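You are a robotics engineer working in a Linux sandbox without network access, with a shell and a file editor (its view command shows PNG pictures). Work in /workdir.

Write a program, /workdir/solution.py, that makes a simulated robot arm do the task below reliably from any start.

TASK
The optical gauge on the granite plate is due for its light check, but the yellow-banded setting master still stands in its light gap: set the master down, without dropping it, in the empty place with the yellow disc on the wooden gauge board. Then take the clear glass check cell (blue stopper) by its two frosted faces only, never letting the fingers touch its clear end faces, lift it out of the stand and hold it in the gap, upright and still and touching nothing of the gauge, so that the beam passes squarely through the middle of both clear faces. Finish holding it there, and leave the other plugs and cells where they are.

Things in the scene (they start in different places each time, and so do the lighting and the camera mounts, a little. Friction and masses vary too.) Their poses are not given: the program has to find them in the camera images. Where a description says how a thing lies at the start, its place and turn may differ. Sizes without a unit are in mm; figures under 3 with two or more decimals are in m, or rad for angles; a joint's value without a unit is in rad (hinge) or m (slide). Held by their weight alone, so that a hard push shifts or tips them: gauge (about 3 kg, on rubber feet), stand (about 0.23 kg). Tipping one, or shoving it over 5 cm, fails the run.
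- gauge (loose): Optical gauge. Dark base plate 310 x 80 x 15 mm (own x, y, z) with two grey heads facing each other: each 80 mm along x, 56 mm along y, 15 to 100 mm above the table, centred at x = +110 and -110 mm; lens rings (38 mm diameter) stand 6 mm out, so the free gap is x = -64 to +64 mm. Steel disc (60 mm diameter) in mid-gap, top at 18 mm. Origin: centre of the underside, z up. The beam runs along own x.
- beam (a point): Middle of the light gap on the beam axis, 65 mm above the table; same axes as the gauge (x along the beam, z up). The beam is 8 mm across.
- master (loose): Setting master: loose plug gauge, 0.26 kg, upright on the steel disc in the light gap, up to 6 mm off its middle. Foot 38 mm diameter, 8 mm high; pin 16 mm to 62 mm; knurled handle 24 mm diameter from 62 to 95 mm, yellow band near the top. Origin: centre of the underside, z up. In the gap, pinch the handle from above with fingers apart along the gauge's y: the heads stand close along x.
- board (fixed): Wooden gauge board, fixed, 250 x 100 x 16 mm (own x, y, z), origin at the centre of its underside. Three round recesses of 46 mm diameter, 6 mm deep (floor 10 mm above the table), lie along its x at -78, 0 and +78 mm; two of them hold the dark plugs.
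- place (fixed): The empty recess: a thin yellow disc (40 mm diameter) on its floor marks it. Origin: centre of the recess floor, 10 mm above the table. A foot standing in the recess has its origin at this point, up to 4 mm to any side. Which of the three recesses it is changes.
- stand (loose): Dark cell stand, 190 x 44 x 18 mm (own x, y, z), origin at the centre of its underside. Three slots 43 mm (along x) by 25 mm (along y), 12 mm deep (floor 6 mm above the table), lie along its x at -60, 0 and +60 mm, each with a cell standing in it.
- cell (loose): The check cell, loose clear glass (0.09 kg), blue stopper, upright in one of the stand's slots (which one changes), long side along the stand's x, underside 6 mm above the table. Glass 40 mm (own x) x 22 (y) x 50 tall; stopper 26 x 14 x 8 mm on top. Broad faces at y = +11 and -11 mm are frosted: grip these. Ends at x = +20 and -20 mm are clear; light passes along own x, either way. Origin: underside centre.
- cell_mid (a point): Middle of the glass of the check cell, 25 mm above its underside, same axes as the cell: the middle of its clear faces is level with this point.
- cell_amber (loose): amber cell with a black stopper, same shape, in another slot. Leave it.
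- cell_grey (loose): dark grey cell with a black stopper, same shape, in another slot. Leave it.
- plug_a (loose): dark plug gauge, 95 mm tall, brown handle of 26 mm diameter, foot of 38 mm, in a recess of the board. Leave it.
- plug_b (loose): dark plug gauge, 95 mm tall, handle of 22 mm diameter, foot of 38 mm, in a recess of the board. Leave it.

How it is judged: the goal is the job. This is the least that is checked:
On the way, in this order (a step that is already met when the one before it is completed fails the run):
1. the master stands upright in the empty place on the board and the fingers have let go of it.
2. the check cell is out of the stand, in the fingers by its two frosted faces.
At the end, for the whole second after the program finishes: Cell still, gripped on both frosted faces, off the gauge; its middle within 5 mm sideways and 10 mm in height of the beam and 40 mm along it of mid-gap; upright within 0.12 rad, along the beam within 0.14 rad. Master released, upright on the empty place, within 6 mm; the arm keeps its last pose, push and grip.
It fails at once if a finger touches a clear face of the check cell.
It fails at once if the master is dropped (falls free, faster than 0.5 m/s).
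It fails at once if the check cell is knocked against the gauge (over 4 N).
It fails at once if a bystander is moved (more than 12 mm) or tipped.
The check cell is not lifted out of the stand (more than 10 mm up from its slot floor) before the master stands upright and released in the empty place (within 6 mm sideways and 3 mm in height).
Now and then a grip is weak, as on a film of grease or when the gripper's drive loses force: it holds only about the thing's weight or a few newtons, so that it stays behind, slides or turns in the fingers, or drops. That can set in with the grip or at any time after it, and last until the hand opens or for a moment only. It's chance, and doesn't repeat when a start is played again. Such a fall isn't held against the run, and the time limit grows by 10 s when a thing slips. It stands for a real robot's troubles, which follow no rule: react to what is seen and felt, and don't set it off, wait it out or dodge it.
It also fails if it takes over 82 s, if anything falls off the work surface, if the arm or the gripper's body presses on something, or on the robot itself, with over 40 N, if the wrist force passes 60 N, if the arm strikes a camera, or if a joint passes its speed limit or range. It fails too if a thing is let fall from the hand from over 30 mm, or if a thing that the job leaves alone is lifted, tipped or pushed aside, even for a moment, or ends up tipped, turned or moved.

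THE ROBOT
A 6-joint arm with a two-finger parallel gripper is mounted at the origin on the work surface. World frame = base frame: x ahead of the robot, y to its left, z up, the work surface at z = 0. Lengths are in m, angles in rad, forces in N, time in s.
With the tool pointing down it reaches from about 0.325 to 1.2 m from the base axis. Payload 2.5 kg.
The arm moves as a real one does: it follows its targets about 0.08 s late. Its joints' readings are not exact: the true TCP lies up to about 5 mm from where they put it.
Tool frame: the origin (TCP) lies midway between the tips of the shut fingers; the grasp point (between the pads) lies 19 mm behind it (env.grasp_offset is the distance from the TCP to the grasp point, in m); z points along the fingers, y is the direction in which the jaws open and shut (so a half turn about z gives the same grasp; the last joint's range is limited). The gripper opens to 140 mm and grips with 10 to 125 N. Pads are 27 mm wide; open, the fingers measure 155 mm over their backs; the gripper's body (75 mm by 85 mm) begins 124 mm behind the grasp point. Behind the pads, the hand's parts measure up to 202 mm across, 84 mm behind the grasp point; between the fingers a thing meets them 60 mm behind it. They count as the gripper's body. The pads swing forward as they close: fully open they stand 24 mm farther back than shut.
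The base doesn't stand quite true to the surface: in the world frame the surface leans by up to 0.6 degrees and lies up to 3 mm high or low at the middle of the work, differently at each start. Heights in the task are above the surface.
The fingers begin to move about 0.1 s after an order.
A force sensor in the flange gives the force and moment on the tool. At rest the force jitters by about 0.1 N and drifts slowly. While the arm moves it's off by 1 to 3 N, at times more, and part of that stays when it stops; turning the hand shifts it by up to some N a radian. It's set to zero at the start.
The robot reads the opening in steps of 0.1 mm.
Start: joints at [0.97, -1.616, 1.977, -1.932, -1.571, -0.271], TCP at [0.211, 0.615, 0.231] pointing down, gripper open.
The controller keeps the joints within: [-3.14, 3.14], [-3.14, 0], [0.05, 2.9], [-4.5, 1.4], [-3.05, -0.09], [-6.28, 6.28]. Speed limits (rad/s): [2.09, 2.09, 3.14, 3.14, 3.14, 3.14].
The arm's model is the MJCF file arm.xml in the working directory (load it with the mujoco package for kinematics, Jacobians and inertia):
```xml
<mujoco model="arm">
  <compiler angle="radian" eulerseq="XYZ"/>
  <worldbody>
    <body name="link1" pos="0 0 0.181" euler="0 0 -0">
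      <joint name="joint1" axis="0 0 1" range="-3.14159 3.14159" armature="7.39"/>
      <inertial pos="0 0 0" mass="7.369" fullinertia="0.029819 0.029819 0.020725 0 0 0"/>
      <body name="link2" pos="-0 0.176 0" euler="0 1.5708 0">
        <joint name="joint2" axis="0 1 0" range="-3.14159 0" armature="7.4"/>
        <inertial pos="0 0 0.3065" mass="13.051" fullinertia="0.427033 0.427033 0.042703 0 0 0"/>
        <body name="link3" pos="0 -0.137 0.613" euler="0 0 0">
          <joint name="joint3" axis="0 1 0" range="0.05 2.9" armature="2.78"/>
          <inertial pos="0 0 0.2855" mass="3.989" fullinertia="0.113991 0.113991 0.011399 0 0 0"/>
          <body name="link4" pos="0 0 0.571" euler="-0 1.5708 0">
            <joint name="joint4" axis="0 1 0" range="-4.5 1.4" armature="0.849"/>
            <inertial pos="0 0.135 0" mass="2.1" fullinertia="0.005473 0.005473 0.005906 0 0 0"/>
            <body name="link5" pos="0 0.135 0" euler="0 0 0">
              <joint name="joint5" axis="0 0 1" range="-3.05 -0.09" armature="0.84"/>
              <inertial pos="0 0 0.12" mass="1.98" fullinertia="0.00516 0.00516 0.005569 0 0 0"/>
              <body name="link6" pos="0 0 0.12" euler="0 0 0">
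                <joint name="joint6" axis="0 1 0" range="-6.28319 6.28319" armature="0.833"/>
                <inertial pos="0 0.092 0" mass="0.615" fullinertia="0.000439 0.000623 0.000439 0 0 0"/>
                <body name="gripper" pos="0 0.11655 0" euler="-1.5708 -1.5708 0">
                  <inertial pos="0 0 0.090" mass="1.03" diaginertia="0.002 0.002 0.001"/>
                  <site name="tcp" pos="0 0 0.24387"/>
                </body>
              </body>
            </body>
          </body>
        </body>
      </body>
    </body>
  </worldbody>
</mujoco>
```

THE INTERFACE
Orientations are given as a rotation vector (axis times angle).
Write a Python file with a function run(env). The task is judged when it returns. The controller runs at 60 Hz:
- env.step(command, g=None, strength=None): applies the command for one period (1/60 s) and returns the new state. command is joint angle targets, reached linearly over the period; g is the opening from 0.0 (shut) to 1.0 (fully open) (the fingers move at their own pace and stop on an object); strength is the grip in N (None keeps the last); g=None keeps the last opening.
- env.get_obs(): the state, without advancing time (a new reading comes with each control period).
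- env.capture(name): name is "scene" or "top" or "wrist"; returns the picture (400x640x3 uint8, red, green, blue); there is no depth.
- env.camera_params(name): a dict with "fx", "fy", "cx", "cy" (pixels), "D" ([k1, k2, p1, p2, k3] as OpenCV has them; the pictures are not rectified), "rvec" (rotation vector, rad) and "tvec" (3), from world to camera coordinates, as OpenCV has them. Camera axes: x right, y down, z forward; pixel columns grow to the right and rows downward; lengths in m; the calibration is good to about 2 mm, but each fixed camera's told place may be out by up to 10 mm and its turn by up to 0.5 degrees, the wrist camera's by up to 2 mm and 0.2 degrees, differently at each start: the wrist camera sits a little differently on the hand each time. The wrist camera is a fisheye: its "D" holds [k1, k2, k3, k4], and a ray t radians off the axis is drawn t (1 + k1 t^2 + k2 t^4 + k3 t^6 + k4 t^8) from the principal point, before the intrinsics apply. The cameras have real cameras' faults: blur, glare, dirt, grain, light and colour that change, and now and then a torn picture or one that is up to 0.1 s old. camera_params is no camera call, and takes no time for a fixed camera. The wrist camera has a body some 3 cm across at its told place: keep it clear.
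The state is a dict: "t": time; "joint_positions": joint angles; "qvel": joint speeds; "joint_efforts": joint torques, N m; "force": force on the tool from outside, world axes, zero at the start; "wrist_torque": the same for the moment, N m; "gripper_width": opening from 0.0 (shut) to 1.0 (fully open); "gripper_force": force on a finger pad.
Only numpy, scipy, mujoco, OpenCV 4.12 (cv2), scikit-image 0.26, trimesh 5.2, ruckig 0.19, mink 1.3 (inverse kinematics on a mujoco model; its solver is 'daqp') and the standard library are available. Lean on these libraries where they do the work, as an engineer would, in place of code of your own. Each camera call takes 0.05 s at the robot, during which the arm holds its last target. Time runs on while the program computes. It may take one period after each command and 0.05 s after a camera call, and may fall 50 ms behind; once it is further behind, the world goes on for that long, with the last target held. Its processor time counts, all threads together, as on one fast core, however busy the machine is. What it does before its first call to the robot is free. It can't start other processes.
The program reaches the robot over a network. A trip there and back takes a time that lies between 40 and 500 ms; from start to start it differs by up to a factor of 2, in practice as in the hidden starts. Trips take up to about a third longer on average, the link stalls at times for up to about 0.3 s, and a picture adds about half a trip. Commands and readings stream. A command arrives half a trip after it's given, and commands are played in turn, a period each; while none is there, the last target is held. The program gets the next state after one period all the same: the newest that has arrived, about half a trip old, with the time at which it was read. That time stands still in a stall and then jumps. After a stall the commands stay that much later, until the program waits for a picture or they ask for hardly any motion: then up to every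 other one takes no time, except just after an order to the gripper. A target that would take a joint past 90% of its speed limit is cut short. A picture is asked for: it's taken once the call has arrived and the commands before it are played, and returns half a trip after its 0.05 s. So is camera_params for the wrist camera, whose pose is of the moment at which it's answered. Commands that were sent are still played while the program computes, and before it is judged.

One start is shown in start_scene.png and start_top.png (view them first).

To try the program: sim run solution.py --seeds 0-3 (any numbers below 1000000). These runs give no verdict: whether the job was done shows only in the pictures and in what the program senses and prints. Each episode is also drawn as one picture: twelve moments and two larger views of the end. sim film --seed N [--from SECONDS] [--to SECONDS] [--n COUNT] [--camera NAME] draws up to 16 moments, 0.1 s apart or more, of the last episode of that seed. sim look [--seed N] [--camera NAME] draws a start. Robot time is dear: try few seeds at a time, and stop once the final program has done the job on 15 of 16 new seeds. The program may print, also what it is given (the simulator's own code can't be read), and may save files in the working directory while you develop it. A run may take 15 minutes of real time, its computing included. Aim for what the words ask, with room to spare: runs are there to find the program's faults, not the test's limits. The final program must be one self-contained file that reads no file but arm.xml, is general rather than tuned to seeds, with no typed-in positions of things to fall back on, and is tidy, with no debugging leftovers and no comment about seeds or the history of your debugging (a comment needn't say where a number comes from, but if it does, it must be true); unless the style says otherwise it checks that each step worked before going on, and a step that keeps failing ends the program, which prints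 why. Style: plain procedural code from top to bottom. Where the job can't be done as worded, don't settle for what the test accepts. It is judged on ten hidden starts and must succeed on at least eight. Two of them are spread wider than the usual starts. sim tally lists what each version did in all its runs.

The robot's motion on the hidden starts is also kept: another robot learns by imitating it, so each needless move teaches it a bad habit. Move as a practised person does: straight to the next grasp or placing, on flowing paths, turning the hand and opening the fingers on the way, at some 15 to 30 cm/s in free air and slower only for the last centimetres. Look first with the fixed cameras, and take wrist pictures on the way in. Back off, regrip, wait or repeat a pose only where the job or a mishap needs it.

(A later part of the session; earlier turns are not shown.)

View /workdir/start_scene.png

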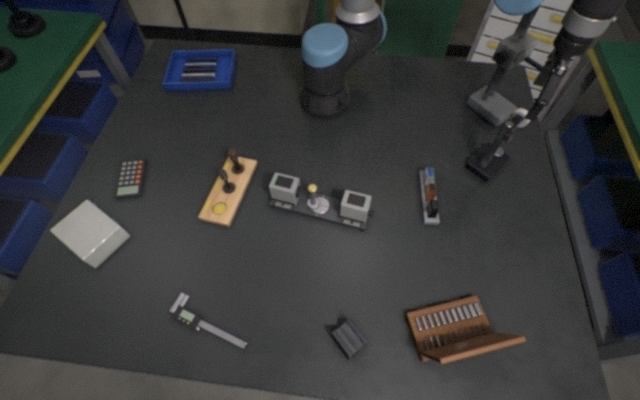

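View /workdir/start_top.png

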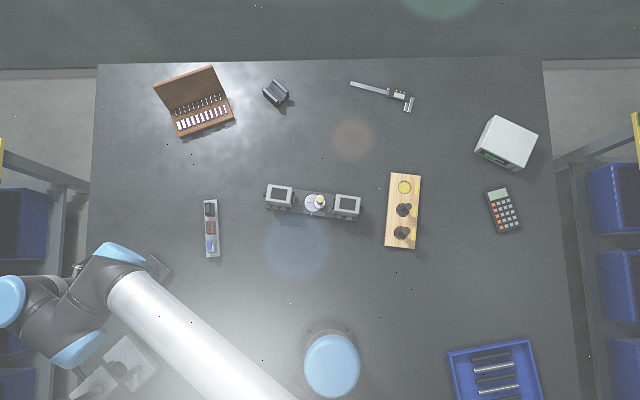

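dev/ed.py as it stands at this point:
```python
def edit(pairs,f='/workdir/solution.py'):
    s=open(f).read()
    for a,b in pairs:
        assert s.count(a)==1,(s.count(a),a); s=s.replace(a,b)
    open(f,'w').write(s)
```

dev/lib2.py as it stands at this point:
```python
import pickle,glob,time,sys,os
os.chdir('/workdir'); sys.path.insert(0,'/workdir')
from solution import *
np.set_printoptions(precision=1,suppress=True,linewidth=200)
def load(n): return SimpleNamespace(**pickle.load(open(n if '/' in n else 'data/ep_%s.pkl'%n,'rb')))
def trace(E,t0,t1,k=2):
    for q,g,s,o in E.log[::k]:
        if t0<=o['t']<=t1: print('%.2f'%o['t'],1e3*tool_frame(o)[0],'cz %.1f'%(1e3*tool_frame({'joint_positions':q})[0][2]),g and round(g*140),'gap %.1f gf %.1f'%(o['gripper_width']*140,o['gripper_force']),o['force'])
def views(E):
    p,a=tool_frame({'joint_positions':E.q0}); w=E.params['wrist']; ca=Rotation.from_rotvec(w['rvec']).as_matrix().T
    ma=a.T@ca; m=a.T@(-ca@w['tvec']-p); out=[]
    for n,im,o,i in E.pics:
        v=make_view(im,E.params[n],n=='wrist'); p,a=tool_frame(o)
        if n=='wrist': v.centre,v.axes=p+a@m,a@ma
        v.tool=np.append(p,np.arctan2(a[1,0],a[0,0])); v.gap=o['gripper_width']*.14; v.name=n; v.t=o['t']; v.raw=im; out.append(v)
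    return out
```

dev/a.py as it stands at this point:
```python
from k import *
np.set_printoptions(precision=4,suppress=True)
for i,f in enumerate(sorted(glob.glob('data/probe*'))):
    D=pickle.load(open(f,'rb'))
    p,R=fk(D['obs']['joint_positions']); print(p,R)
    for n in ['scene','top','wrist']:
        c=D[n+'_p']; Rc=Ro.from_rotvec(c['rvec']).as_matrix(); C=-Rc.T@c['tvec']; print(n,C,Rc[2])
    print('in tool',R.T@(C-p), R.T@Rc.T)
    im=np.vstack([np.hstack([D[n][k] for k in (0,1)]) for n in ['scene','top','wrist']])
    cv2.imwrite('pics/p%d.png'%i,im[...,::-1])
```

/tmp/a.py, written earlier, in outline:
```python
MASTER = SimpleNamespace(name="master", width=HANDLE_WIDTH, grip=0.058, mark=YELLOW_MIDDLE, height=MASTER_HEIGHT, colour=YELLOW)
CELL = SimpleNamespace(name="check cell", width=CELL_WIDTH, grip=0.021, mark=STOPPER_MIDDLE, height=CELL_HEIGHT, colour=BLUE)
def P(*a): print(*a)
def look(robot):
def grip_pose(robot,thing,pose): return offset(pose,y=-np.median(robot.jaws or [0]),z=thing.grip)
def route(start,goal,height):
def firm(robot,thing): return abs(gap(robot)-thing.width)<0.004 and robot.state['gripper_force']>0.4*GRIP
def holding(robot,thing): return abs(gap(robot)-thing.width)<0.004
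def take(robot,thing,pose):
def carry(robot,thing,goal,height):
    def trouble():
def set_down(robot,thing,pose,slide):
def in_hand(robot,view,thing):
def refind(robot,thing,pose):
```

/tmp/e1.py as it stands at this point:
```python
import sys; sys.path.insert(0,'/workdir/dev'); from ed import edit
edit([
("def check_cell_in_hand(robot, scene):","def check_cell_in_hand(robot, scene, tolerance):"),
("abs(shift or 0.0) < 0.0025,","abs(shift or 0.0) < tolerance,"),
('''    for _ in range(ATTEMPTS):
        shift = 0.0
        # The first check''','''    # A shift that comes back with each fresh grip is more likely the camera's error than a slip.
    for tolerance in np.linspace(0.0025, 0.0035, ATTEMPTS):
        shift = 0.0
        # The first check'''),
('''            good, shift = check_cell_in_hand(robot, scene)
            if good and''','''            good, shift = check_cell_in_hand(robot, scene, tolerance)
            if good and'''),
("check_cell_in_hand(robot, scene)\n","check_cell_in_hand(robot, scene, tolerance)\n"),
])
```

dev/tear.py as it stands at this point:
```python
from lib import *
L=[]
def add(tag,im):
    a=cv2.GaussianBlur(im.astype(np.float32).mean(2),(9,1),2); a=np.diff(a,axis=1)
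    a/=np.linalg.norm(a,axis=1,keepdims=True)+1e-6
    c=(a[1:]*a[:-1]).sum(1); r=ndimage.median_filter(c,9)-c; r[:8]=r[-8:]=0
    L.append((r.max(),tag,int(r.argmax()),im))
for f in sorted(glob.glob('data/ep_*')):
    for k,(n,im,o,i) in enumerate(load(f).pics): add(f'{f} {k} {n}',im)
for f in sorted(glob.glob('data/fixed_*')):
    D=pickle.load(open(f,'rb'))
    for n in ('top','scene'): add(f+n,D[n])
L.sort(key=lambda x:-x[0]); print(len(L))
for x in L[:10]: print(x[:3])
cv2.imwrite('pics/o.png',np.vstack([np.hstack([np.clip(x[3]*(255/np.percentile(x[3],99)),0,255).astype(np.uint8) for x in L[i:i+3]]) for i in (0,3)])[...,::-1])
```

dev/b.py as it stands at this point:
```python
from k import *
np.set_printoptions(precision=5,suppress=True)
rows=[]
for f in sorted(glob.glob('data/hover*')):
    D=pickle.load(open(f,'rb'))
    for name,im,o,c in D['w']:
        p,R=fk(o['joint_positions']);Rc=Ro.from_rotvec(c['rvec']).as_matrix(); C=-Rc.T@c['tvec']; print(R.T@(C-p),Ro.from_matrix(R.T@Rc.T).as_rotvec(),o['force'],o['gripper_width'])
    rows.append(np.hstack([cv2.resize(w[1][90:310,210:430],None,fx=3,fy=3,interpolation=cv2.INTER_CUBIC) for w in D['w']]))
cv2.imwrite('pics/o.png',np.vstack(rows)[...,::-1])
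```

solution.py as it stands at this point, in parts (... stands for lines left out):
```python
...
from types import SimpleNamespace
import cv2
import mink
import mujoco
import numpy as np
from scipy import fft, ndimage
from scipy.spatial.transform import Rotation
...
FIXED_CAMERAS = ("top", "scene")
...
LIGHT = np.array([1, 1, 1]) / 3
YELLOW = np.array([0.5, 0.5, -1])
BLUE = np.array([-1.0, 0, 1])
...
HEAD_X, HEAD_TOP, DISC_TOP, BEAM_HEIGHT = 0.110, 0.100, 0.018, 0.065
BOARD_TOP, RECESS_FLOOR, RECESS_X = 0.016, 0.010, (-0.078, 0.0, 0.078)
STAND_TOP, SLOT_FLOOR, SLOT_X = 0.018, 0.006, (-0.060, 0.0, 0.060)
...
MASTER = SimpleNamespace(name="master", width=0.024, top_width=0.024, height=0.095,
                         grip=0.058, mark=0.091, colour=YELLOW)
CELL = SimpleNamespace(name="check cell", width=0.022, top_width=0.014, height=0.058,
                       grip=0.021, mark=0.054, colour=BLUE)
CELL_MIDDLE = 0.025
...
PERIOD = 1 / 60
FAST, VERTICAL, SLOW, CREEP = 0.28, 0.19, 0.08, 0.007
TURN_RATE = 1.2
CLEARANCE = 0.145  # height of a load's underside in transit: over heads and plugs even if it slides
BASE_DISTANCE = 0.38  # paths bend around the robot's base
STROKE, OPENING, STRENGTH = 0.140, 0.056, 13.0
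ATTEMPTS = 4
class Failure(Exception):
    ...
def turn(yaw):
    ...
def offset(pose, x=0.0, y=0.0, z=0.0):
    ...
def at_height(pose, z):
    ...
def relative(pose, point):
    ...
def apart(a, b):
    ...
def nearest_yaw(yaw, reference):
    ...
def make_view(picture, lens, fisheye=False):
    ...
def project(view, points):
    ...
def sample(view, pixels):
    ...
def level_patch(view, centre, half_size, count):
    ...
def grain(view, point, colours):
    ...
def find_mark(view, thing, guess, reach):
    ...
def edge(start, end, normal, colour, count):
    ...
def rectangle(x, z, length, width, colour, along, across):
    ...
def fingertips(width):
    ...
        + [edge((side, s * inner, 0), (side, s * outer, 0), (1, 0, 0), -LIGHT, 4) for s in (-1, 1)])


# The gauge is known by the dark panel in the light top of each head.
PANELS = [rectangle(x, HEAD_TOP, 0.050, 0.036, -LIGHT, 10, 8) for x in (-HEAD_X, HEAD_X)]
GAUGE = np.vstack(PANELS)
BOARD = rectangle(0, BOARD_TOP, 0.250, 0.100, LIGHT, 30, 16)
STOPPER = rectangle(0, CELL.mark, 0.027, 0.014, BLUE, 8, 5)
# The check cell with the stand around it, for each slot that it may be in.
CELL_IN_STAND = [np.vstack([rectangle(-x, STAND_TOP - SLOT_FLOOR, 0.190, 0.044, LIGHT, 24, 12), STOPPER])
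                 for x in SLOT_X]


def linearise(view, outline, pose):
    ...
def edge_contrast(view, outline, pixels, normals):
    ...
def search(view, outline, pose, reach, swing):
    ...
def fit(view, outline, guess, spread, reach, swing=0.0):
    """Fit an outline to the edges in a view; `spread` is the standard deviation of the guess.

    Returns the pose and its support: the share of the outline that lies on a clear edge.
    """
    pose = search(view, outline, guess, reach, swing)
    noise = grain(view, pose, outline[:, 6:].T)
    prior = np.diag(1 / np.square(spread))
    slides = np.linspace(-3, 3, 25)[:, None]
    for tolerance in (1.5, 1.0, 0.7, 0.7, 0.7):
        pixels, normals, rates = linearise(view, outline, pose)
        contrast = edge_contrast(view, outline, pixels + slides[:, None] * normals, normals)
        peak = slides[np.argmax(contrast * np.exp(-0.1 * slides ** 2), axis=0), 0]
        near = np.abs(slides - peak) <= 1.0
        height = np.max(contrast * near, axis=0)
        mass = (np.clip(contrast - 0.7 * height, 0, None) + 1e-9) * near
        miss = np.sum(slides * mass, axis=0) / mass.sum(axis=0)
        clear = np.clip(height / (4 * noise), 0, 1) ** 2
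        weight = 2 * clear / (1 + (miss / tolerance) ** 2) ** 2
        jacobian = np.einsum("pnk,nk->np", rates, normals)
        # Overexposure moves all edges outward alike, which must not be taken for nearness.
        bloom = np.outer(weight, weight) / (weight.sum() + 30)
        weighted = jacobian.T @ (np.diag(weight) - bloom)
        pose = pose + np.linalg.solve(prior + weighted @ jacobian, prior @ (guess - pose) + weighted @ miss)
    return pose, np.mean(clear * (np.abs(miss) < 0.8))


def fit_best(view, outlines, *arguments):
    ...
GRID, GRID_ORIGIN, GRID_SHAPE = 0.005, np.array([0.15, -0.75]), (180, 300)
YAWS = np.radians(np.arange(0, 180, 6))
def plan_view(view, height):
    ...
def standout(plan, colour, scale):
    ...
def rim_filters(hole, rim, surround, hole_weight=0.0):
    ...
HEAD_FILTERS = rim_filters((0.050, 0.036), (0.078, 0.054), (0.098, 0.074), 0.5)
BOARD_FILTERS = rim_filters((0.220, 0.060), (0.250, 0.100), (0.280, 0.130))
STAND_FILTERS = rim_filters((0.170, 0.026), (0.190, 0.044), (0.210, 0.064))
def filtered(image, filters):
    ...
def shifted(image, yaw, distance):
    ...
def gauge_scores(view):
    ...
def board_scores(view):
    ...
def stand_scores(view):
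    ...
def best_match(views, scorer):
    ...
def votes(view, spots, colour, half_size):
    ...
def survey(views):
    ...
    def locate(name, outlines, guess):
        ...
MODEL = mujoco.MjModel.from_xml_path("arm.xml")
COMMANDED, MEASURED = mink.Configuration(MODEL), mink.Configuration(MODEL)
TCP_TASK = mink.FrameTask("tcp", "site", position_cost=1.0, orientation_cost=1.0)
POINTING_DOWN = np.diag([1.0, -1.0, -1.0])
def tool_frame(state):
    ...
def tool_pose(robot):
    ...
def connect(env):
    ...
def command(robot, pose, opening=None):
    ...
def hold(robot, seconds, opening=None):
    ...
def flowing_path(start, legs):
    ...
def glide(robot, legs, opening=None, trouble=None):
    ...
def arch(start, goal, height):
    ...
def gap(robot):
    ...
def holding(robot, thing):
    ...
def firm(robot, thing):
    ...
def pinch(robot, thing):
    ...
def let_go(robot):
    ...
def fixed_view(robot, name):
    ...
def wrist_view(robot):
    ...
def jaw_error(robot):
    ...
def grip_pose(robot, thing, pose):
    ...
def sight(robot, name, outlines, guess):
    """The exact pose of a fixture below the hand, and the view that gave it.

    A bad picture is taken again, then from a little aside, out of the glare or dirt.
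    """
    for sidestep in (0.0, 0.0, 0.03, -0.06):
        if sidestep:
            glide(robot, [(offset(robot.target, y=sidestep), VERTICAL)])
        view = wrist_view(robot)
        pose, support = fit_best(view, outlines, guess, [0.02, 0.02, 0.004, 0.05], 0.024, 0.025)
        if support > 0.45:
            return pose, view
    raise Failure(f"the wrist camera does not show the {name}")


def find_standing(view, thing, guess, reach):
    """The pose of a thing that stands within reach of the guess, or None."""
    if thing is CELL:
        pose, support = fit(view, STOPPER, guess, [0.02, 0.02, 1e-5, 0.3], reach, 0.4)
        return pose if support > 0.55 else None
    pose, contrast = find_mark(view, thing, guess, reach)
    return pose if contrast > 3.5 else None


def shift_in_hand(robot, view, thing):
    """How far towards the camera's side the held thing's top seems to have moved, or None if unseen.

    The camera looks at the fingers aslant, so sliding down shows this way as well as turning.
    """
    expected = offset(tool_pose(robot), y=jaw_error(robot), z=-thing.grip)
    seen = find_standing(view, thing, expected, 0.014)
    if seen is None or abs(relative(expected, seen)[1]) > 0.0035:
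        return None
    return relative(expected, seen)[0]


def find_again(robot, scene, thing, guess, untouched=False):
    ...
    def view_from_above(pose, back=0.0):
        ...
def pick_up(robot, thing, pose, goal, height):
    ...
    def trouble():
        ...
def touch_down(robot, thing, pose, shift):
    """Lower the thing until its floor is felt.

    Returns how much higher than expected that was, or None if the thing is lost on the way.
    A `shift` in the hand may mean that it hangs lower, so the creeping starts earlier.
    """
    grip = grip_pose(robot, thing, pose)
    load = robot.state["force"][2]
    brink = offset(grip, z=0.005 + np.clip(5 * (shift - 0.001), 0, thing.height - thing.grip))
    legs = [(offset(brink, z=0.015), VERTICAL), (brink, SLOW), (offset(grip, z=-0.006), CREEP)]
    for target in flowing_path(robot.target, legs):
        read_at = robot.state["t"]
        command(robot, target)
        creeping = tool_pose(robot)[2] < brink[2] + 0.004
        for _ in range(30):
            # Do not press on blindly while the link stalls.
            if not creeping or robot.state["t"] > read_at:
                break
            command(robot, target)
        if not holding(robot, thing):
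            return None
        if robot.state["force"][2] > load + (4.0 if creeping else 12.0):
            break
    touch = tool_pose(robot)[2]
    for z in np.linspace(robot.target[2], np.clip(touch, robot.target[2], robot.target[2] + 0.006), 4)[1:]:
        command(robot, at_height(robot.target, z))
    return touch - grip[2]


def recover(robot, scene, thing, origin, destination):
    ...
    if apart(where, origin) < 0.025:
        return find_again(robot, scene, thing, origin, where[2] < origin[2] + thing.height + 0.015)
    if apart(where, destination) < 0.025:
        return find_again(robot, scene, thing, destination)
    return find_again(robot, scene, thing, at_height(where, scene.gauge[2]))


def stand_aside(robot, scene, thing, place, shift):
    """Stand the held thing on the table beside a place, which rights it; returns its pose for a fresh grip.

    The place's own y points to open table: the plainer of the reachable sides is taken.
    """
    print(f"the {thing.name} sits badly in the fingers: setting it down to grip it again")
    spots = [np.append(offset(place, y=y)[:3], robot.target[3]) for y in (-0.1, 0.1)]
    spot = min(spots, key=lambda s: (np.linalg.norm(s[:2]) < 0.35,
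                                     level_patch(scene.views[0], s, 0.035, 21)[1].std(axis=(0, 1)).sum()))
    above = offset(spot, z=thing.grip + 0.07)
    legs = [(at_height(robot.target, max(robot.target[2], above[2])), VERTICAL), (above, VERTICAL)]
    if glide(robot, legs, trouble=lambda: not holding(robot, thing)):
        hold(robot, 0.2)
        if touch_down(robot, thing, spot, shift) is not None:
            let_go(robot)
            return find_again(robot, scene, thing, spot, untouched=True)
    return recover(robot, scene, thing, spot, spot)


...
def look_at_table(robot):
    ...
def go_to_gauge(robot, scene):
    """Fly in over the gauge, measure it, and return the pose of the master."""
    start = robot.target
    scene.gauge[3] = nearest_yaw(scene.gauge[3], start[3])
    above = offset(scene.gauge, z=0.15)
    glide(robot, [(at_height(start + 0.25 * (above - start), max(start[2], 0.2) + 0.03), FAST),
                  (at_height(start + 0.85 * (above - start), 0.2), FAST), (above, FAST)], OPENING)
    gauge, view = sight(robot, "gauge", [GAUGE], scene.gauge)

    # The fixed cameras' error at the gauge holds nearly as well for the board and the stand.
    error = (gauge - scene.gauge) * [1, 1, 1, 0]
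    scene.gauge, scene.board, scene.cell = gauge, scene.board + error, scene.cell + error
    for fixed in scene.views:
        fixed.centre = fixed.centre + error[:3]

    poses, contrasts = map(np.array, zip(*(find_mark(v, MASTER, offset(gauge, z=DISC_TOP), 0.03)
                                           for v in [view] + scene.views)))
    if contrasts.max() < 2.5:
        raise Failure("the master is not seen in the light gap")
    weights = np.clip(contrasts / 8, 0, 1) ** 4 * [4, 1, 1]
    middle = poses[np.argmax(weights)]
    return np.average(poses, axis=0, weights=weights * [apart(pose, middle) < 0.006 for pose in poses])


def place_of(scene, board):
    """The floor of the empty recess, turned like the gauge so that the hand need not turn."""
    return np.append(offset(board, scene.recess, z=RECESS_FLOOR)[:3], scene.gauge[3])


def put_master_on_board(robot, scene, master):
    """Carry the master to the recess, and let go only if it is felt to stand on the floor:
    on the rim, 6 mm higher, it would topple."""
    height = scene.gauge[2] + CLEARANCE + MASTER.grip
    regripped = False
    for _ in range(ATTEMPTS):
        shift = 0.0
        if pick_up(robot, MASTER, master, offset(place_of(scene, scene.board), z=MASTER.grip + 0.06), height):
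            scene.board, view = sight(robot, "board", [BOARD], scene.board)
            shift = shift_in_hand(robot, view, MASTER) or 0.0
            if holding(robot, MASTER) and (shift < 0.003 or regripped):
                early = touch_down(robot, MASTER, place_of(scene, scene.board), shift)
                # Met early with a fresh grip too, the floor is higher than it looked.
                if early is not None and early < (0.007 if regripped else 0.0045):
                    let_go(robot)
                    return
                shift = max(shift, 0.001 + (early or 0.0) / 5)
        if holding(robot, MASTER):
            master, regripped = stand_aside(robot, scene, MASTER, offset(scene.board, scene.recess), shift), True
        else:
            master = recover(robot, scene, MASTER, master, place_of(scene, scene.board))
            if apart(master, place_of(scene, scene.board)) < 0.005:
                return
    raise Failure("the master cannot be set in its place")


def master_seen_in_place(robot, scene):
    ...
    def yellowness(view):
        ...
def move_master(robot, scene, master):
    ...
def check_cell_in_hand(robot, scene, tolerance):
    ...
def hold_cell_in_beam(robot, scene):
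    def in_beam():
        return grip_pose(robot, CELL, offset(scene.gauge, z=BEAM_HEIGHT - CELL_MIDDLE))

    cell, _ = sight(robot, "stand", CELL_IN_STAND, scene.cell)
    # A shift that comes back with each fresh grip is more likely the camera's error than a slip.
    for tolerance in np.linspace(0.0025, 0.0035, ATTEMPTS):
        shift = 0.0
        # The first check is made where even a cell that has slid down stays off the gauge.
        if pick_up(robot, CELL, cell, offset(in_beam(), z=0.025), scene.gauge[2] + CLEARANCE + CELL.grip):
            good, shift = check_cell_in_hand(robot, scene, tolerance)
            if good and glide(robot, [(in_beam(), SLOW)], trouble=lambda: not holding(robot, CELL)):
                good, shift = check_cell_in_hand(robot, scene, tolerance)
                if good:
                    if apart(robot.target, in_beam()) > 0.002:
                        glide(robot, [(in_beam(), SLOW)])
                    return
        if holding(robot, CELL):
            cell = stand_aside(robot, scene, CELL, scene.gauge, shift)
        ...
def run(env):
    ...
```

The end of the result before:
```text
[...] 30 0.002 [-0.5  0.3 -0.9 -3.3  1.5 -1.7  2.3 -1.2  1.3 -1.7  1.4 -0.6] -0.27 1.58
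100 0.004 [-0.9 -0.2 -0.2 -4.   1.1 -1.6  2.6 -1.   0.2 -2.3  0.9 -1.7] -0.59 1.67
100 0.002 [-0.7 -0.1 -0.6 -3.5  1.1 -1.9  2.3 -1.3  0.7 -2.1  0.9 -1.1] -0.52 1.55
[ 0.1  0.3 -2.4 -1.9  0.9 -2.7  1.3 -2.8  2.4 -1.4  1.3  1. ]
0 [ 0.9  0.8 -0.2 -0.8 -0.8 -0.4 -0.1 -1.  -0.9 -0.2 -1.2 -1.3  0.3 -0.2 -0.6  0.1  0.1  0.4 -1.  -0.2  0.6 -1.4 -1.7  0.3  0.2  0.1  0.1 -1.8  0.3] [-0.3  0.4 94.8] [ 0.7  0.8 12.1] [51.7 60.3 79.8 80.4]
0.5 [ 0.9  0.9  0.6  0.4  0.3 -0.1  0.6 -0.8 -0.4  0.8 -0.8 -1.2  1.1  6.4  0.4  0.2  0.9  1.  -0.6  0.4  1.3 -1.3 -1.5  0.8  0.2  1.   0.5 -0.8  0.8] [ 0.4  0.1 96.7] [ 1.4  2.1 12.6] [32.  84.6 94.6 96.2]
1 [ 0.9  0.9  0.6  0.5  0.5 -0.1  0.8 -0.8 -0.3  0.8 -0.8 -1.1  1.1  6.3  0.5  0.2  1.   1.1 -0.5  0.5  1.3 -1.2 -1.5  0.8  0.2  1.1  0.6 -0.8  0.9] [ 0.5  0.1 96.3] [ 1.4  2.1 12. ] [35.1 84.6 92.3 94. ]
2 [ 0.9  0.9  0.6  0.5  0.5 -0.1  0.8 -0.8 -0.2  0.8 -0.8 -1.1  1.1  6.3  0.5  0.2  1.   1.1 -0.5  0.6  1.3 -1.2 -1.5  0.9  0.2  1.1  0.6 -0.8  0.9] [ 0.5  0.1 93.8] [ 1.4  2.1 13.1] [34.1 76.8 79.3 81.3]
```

```bash
cd /workdir; cat > /tmp/e1.py <<'E'
import sys; sys.path.insert(0,'/workdir/dev'); from ed import edit
edit([
("0.027, 0.014, BLUE, 8, 5)","0.027, 0.014, BLUE - 0.5 * LIGHT, 8, 5)"),
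("(weight.sum() + 30)","(weight.sum() + 15)"),
("[0.02, 0.02, 0.004, 0.05], 0.024","[0.02, 0.02, 0.003, 0.05], 0.024"),
("offset(grip, z=-0.006), CREEP","offset(grip, z=-0.008), CREEP"),
("offset(gauge, z=DISC_TOP), 0.03)","offset(gauge, z=DISC_TOP), 0.04)"),
('''    seen = find_standing(view, thing, expected, 0.014)
    if seen is None or abs(relative(expected, seen)[1]) > 0.0035:
        return None
    return relative(expected, seen)[0]
''','''    if thing is CELL:
        seen, support = max((fit(view, STOPPER, offset(expected, x), [0.02, 0.02, 1e-5, 1e-3], 0.003)
                             for x in np.linspace(-0.012, 0.012, 5)), key=lambda found: found[1])
        clear = support > 0.55
    else:
        seen, contrast = find_mark(view, thing, expected, 0.014)
        clear = contrast > 3.5
    along, across, _ = relative(expected, seen)
    return along if clear and abs(across) < 0.0035 else None
'''),
])
E
python /tmp/e1.py; cat > dev/e.py <<'E'
from lib2 import *
E=load('103_0'); gf=np.array([o['gripper_force'] for *_,o in E.log]); T=np.array([o['t'] for *_,o in E.log]); i=np.where((T>6.5)&(gf>14))[0]; trace(E,T[i[0]]-.35,T[i[0]]+.1,1)
t0=time.time(); r=[]
for f in sorted(glob.glob('data/ep_*')):
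    E=load(f); V=views(E); gf=np.array([o['gripper_force'] for *_,o in E.log])
    for v in V:
        if v.fisheye and .020<v.gap<.0218 and v.t>14:
            rb=SimpleNamespace(state=[p[2] for p in E.pics if p[2]['t']==v.t][0],target=v.tool,jaw_readings=[.0005])
            s=shift_in_hand(rb,v,CELL); r.append(s and round(float(s*1e3),1))
    sc=survey(V[:2]); N={k:v for k,v,*_ in E.notes}
    if 'stand' in N:
        v=[v for v in V if v.fisheye and apart(v.tool,N['stand'])<.02][0]; p,q=fit_best(v,CELL_IN_STAND,offset(N['stand'],.005,.005),[.02,.02,.003,.05],.024,.025); print(f[8:-4],1e3*(p-N['stand']),'%.2f'%q,end='; ')
print(r)
E
python dev/e.py
```

```text
8.58 [ 421.7 -352.3  196.9] cz 154.9 None gap 23.4 gf 13.0 [-0.   0.3 -0.9]
8.60 [ 420.2 -356.2  196.5] cz 152.2 None gap 23.4 gf 13.0 [-0.4  0.4 -0.1]
8.62 [ 418.9 -360.   195.9] cz 149.6 None gap 23.4 gf 13.0 [-0.7  0.1 -1.9]
8.64 [ 416.9 -365.5  194.9] cz 147.0 None gap 23.4 gf 13.0 [ 0.2 -0.7 -2.9]
8.66 [ 415.6 -369.   194. ] cz 144.6 None gap 23.4 gf 13.0 [ 0.1 -0.1 -3.4]
8.68 [ 414.4 -372.3  193. ] cz 142.2 None gap 23.4 gf 13.0 [ 0.   0.1 -2.4]
8.69 [ 413.3 -375.4  191.8] cz 139.9 None gap 23.4 gf 13.0 [ 0.  -0.4 -2. ]
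8.71 [ 412.2 -378.4  190.5] cz 137.8 None gap 23.4 gf 13.0 [-0.  -0.4 -1.4]
8.71 [ 412.2 -378.4  190.5] cz 135.8 None gap 23.4 gf 13.0 [-0.  -0.4 -1.4]
8.72 [ 411.7 -379.8  189.8] cz 133.9 None gap 23.4 gf 13.0 [-0.8 -0.3 -0.7]
8.73 [ 410.7 -382.5  188.2] cz 132.2 None gap 23.4 gf 13.0 [-0.4 -0.3 -0.9]
8.77 [ 408.9 -387.4  184.6] cz 130.7 None gap 23.4 gf 13.0 [-0.4  0.3 -1.4]
8.78 [ 408.1 -389.6  182.5] cz 129.3 None gap 23.4 gf 13.0 [-0.1  0.4 -0.8]
8.81 [ 407.  -392.7  179.3] cz 128.1 None gap 23.4 gf 13.0 [-0.2  0.8 -2.7]
8.82 [ 406.3 -394.6  176.9] cz 127.0 None gap 23.4 gf 13.1 [-0.7  1.3 -2.9]
8.83 [ 405.9 -395.5  175.7] cz 126.1 None gap 23.4 gf 13.0 [-0.4  0.6 -2.6]
8.84 [ 405.6 -396.4  174.5] cz 125.4 None gap 23.4 gf 13.1 [-0.8  0.3 -1.8]
8.86 [ 405.  -398.   171.9] cz 124.8 None gap 23.4 gf 13.1 [-0.4  0.1 -2.3]
8.88 [ 404.1 -400.4  168. ] cz 124.3 None gap 23.4 gf 13.1 [-0.7  0.9 -1.1]
8.90 [ 403.5 -401.9  165.3] cz 123.9 None gap 23.3 gf 12.8 [-0.3  2.   0. ]
8.93 [ 402.7 -404.   161.2] cz 123.6 None gap 23.2 gf 15.1 [-0.1  2.1 -2.5]
8.94 [ 402.1 -405.3  158.4] cz 123.4 None gap 23.2 gf 15.0 [-1.1  0.9 -2.2]
8.96 [ 401.6 -406.7  155.6] cz 123.3 None gap 23.2 gf 15.0 [-0.8  1.5 -1.7]
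8.97 [ 401.1 -408.   153. ] cz 123.2 None gap 23.2 gf 15.0 [-0.6  2.1 -1.5]
8.99 [ 400.6 -409.3  150.3] cz 123.1 None gap 23.2 gf 15.0 [-0.5  1.5 -0.5]
9.00 [ 400.4 -410.   149.1] cz 123.1 None gap 23.2 gf 15.0 [-0.2  1.4 -0.9]
9.00 [ 400.4 -410.   149.1] cz 123.1 None gap 23.2 gf 15.0 [-0.2  1.4 -0.9]
9.01 [ 400.2 -410.6  147.8] cz 123.1 None gap 23.2 gf 15.0 [ 0.3  0.5 -1.1]
9.01 [ 400.2 -410.6  147.8] cz 123.1 None gap 23.2 gf 15.0 [ 0.3  0.5 -1.1]
9.01 [ 400.2 -410.6  147.8] cz 123.1 None gap 23.2 gf 15.0 [ 0.3  0.5 -1.1]
0_1 [0.1 0.  0.5 0.2] 0.53; 100_0 [ 0.2  0.2 -0.9 -1.5] 0.98; 101_0 [ 0.2  0.2 -0.1  1.2] 0.94; 102_0 [ 0.   0.2 -0.1 -1.9] 1.00; 103_0 [-0.1 -0.  -0.3  0. ] 0.92; 104_0 [ 0.2  0.1 -0.2 -0.1] 0.92; 105_0 [ 0.1 -0.2  0.1 -1.6] 0.84; 106_0 [-0.1 -0.   0.1 -0. ] 0.95; 107_0 [ 0.   0.1 -0.3 -0.5] 1.00; 108_0 [ 0.  -0.1 -0.2 -0.8] 0.89; 109_0 [-0.  -0.1 -0.7 -0.9] 1.00; 110_0 [ 0.1  0.1 -0.1 -0. ] 0.99; 111_0 [ 0.1  0.2 -0.7 -1. ] 1.00; 12_0 [ 0.1  0.1 -1.2 -0.1] 0.94; 13_0 [0.1 0.1 0.5 0.2] 0.94; 14_0 [ 0.  -0.1 -0.6  0.9] 0.87; 15_0 [ 0.1  0.  -0.2  0.1] 0.95; 16_2 [ 0.2 -0.  -1.1  0.6] 0.94; 17_1 [ 0.2  0.1 -0.4  0. ] 0.90; [0.7, 0.9, 0.7, 0.9, 0.5, 0.5, 0.4, 0.4, 0.3, 0.3, -0.1, -0.1, 0.7, 0.6, -0.8, -0.8, -0.3, -0.5, 0.9, 0.8, -0.8, -0.8, -1.0, -1.2, 1.1, 1.1, None, None, None, None, 0.4, 0.4, 0.1, 0.2, 0.9, 0.9, 1.0, 1.0, -0.8, -0.6, 0.4, 0.4, 5.6, 3.4, 3.2, 1.3, -1.2, -1.3, -1.5, -1.5, 0.8, 0.8, 0.1, 0.2, 0.9, 1.0, 0.5, 0.5, -0.8, -0.8, 0.8, 0.8]
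```

```bash
cd /workdir; cat > dev/e.py <<'E'
from lib2 import *
np.set_printoptions(precision=2)
v=[v for v in views(load('110_0')) if v.fisheye][-1]; e=offset(v.tool,z=-.021)
print(v.raw[203:228:2,312]); print(v.raw[215,303:322:2])
for x in np.linspace(-.012,.012,5):
    p,q=fit(v,STOPPER,offset(e,x),[.02,.02,1e-5,1e-3],.003); print(1e3*relative(e,p),q,grain(v,p,STOPPER[0,6:]))
for n,t in (('16_2',25.5),('15_0',21.6)):
    E=load(n); N={k:v for k,v,*_ in E.notes}; v=[v for v in views(E) if v.fisheye and abs(v.t-t)<.2][0]; g=at_height(v.tool,N['gauge'][2] if n=='16_2' else N['stand'][2])
    for k in (0,.5):
        p,q=fit(v,rectangle(0,CELL.mark,.027,.014,BLUE-k*LIGHT,8,5),g,[.02,.02,1e-5,.3],.016,.4); print(n,k,1e3*relative(g,p),p[3]-g[3],q)
E
python dev/e.py
```

```text
[[253 255 255]
 [253 255 255]
 [249 255 255]
 [237 255 255]
 [169 197 218]
 [217 247 255]
 [218 246 255]
 [223 248 255]
 [227 249 255]
 [231 251 255]
 [233 251 255]
 [232 250 255]
 [235 254 255]]
[[124 132 137]
 [196 209 215]
 [233 251 255]
 [207 231 241]
 [221 249 255]
 [220 247 255]
 [225 250 255]
 [230 253 255]
 [206 224 234]
 [245 255 255]]
[-9.59  0.84  0.  ] 0.11597966625647951 3.9955040971757527
[-9.54  0.84  0.  ] 0.11759175886131458 3.9955040971757527
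[-0.04  0.75  0.  ] 0.49085547491882353 4.130961736950437
[-0.03  0.75  0.  ] 0.4951333020026899 4.130961736950437
[12.39  0.8   0.  ] 0.34066266732095285 3.7943375508866812
16_2 0 [-1.    0.32  0.  ] -0.013654526302593784 1.0
16_2 0.5 [ 0.07 -0.05 -0.  ] 0.020417538795414192 1.0
15_0 0 [-0.02 -0.28 -0.  ] -0.008167641556602379 1.0
15_0 0.5 [ 0.27 -0.51 -0.  ] 0.006154178335116639 1.0
```

```bash
cd /workdir; cat > /tmp/e1.py <<'E'
import sys; sys.path.insert(0,'/workdir/dev'); from ed import edit
s=open('/workdir/solution.py').read()
def between(a,b): return s[s.index(a):s.index(b)]
edit([
("        clear = support > 0.55\n","        clear = support > 0.45\n"),
(between("def stand_aside","    above = offset(spot, z=thing.grip + 0.07)"),'''def free_spot(scene, place):
    """The plainest spot of table a hand's breadth from a place, if possible not too near the robot."""
    def clutter(spot):
        return sum(level_patch(view, spot, 0.035, 21)[1].std(axis=(0, 1)).sum() for view in scene.views)

    spots = [at_height(offset(place, x, y), scene.gauge[2]) for x, y in ((0.1, 0), (-0.1, 0), (0, 0.1), (0, -0.1))]
    return min(spots, key=lambda spot: (np.linalg.norm(spot[:2]) < 0.34, clutter(spot)))


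def stand_aside(robot, scene, thing, place, shift):
    """Stand the held thing on the table beside a place, which rights it; returns its pose for a fresh grip."""
    print(f"the {thing.name} sits badly in the fingers: setting it down to grip it again")
    spot = free_spot(scene, place)
'''),
("recover(robot, scene, thing, spot, spot)","recover(robot, scene, thing, place, spot)"),
("stand_aside(robot, scene, MASTER, offset(scene.board, scene.recess), shift)","stand_aside(robot, scene, MASTER, place_of(scene, scene.board), shift)"),
("stand_aside(robot, scene, CELL, scene.gauge, shift)","stand_aside(robot, scene, CELL, offset(scene.gauge, z=DISC_TOP), shift)"),
('''def place_of(scene, board):''','''def place_of(scene):'''),
("offset(board, scene.recess, z=RECESS_FLOOR)[:3]","offset(scene.board, scene.recess, z=RECESS_FLOOR)[:3]"),
])
s=open('/workdir/solution.py').read().replace("place_of(scene, scene.board)","place_of(scene)"); open('/workdir/solution.py','w').write(s)
E
python /tmp/e1.py; cat > dev/e.py <<'E'
from lib2 import *
S=[]
for f in sorted(glob.glob('data/fixed_*')):
    D=pickle.load(open(f,'rb')); S.append((f[-7:-4],[(D[n],D[n+'_p']) for n in FIXED_CAMERAS]))
for f in sorted(glob.glob('data/ep_1??_0*')):
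    E=load(f); S.append((f[8:11],[(p[1],E.params[p[0]]) for p in E.pics[:2]]))
T=[]
for n,P in S:
    ref=survey([make_view(*p) for p in P])
    ref.gauge[3]=nearest_yaw(ref.gauge[3],1.5)
    for pl in (place_of(ref),offset(ref.gauge)):
        sp=free_spot(ref,pl); a=cv2.resize(level_patch(ref.views[0],at_height(pl,0),.16,100)[1],(150,150)).clip(0,255).astype(np.uint8).copy()
        cv2.circle(a,tuple(((sp-pl)[:2]/.32*150+75).astype(int)),10,(255,0,0),1); T.append(a)
    for k in (0,1):
        V=[make_view(im if i!=k else np.random.normal(128,4,im.shape),p) for i,(im,p) in enumerate(P)]
        try:
            s=survey(V); e=[apart(s.gauge,ref.gauge),apart(place_of(s),place_of(ref)),apart(s.cell,ref.cell)]
            if max(e)>.022: print(n,'blank',FIXED_CAMERAS[k],1e3*np.array(e))
        except Failure as x: print(n,'blank',FIXED_CAMERAS[k],x)
cv2.imwrite('pics/o.png',np.vstack([np.hstack(T[i:i+12]) for i in range(0,72,12)])[...,::-1])
E
python dev/e.py
```

View /workdir/pics/o.png

```text
001 blank top the fixed cameras do not show the check cell
010 blank top the fixed cameras do not show the check cell
015 blank top the fixed cameras do not show the check cell
100 blank top the fixed cameras do not show the check cell
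```

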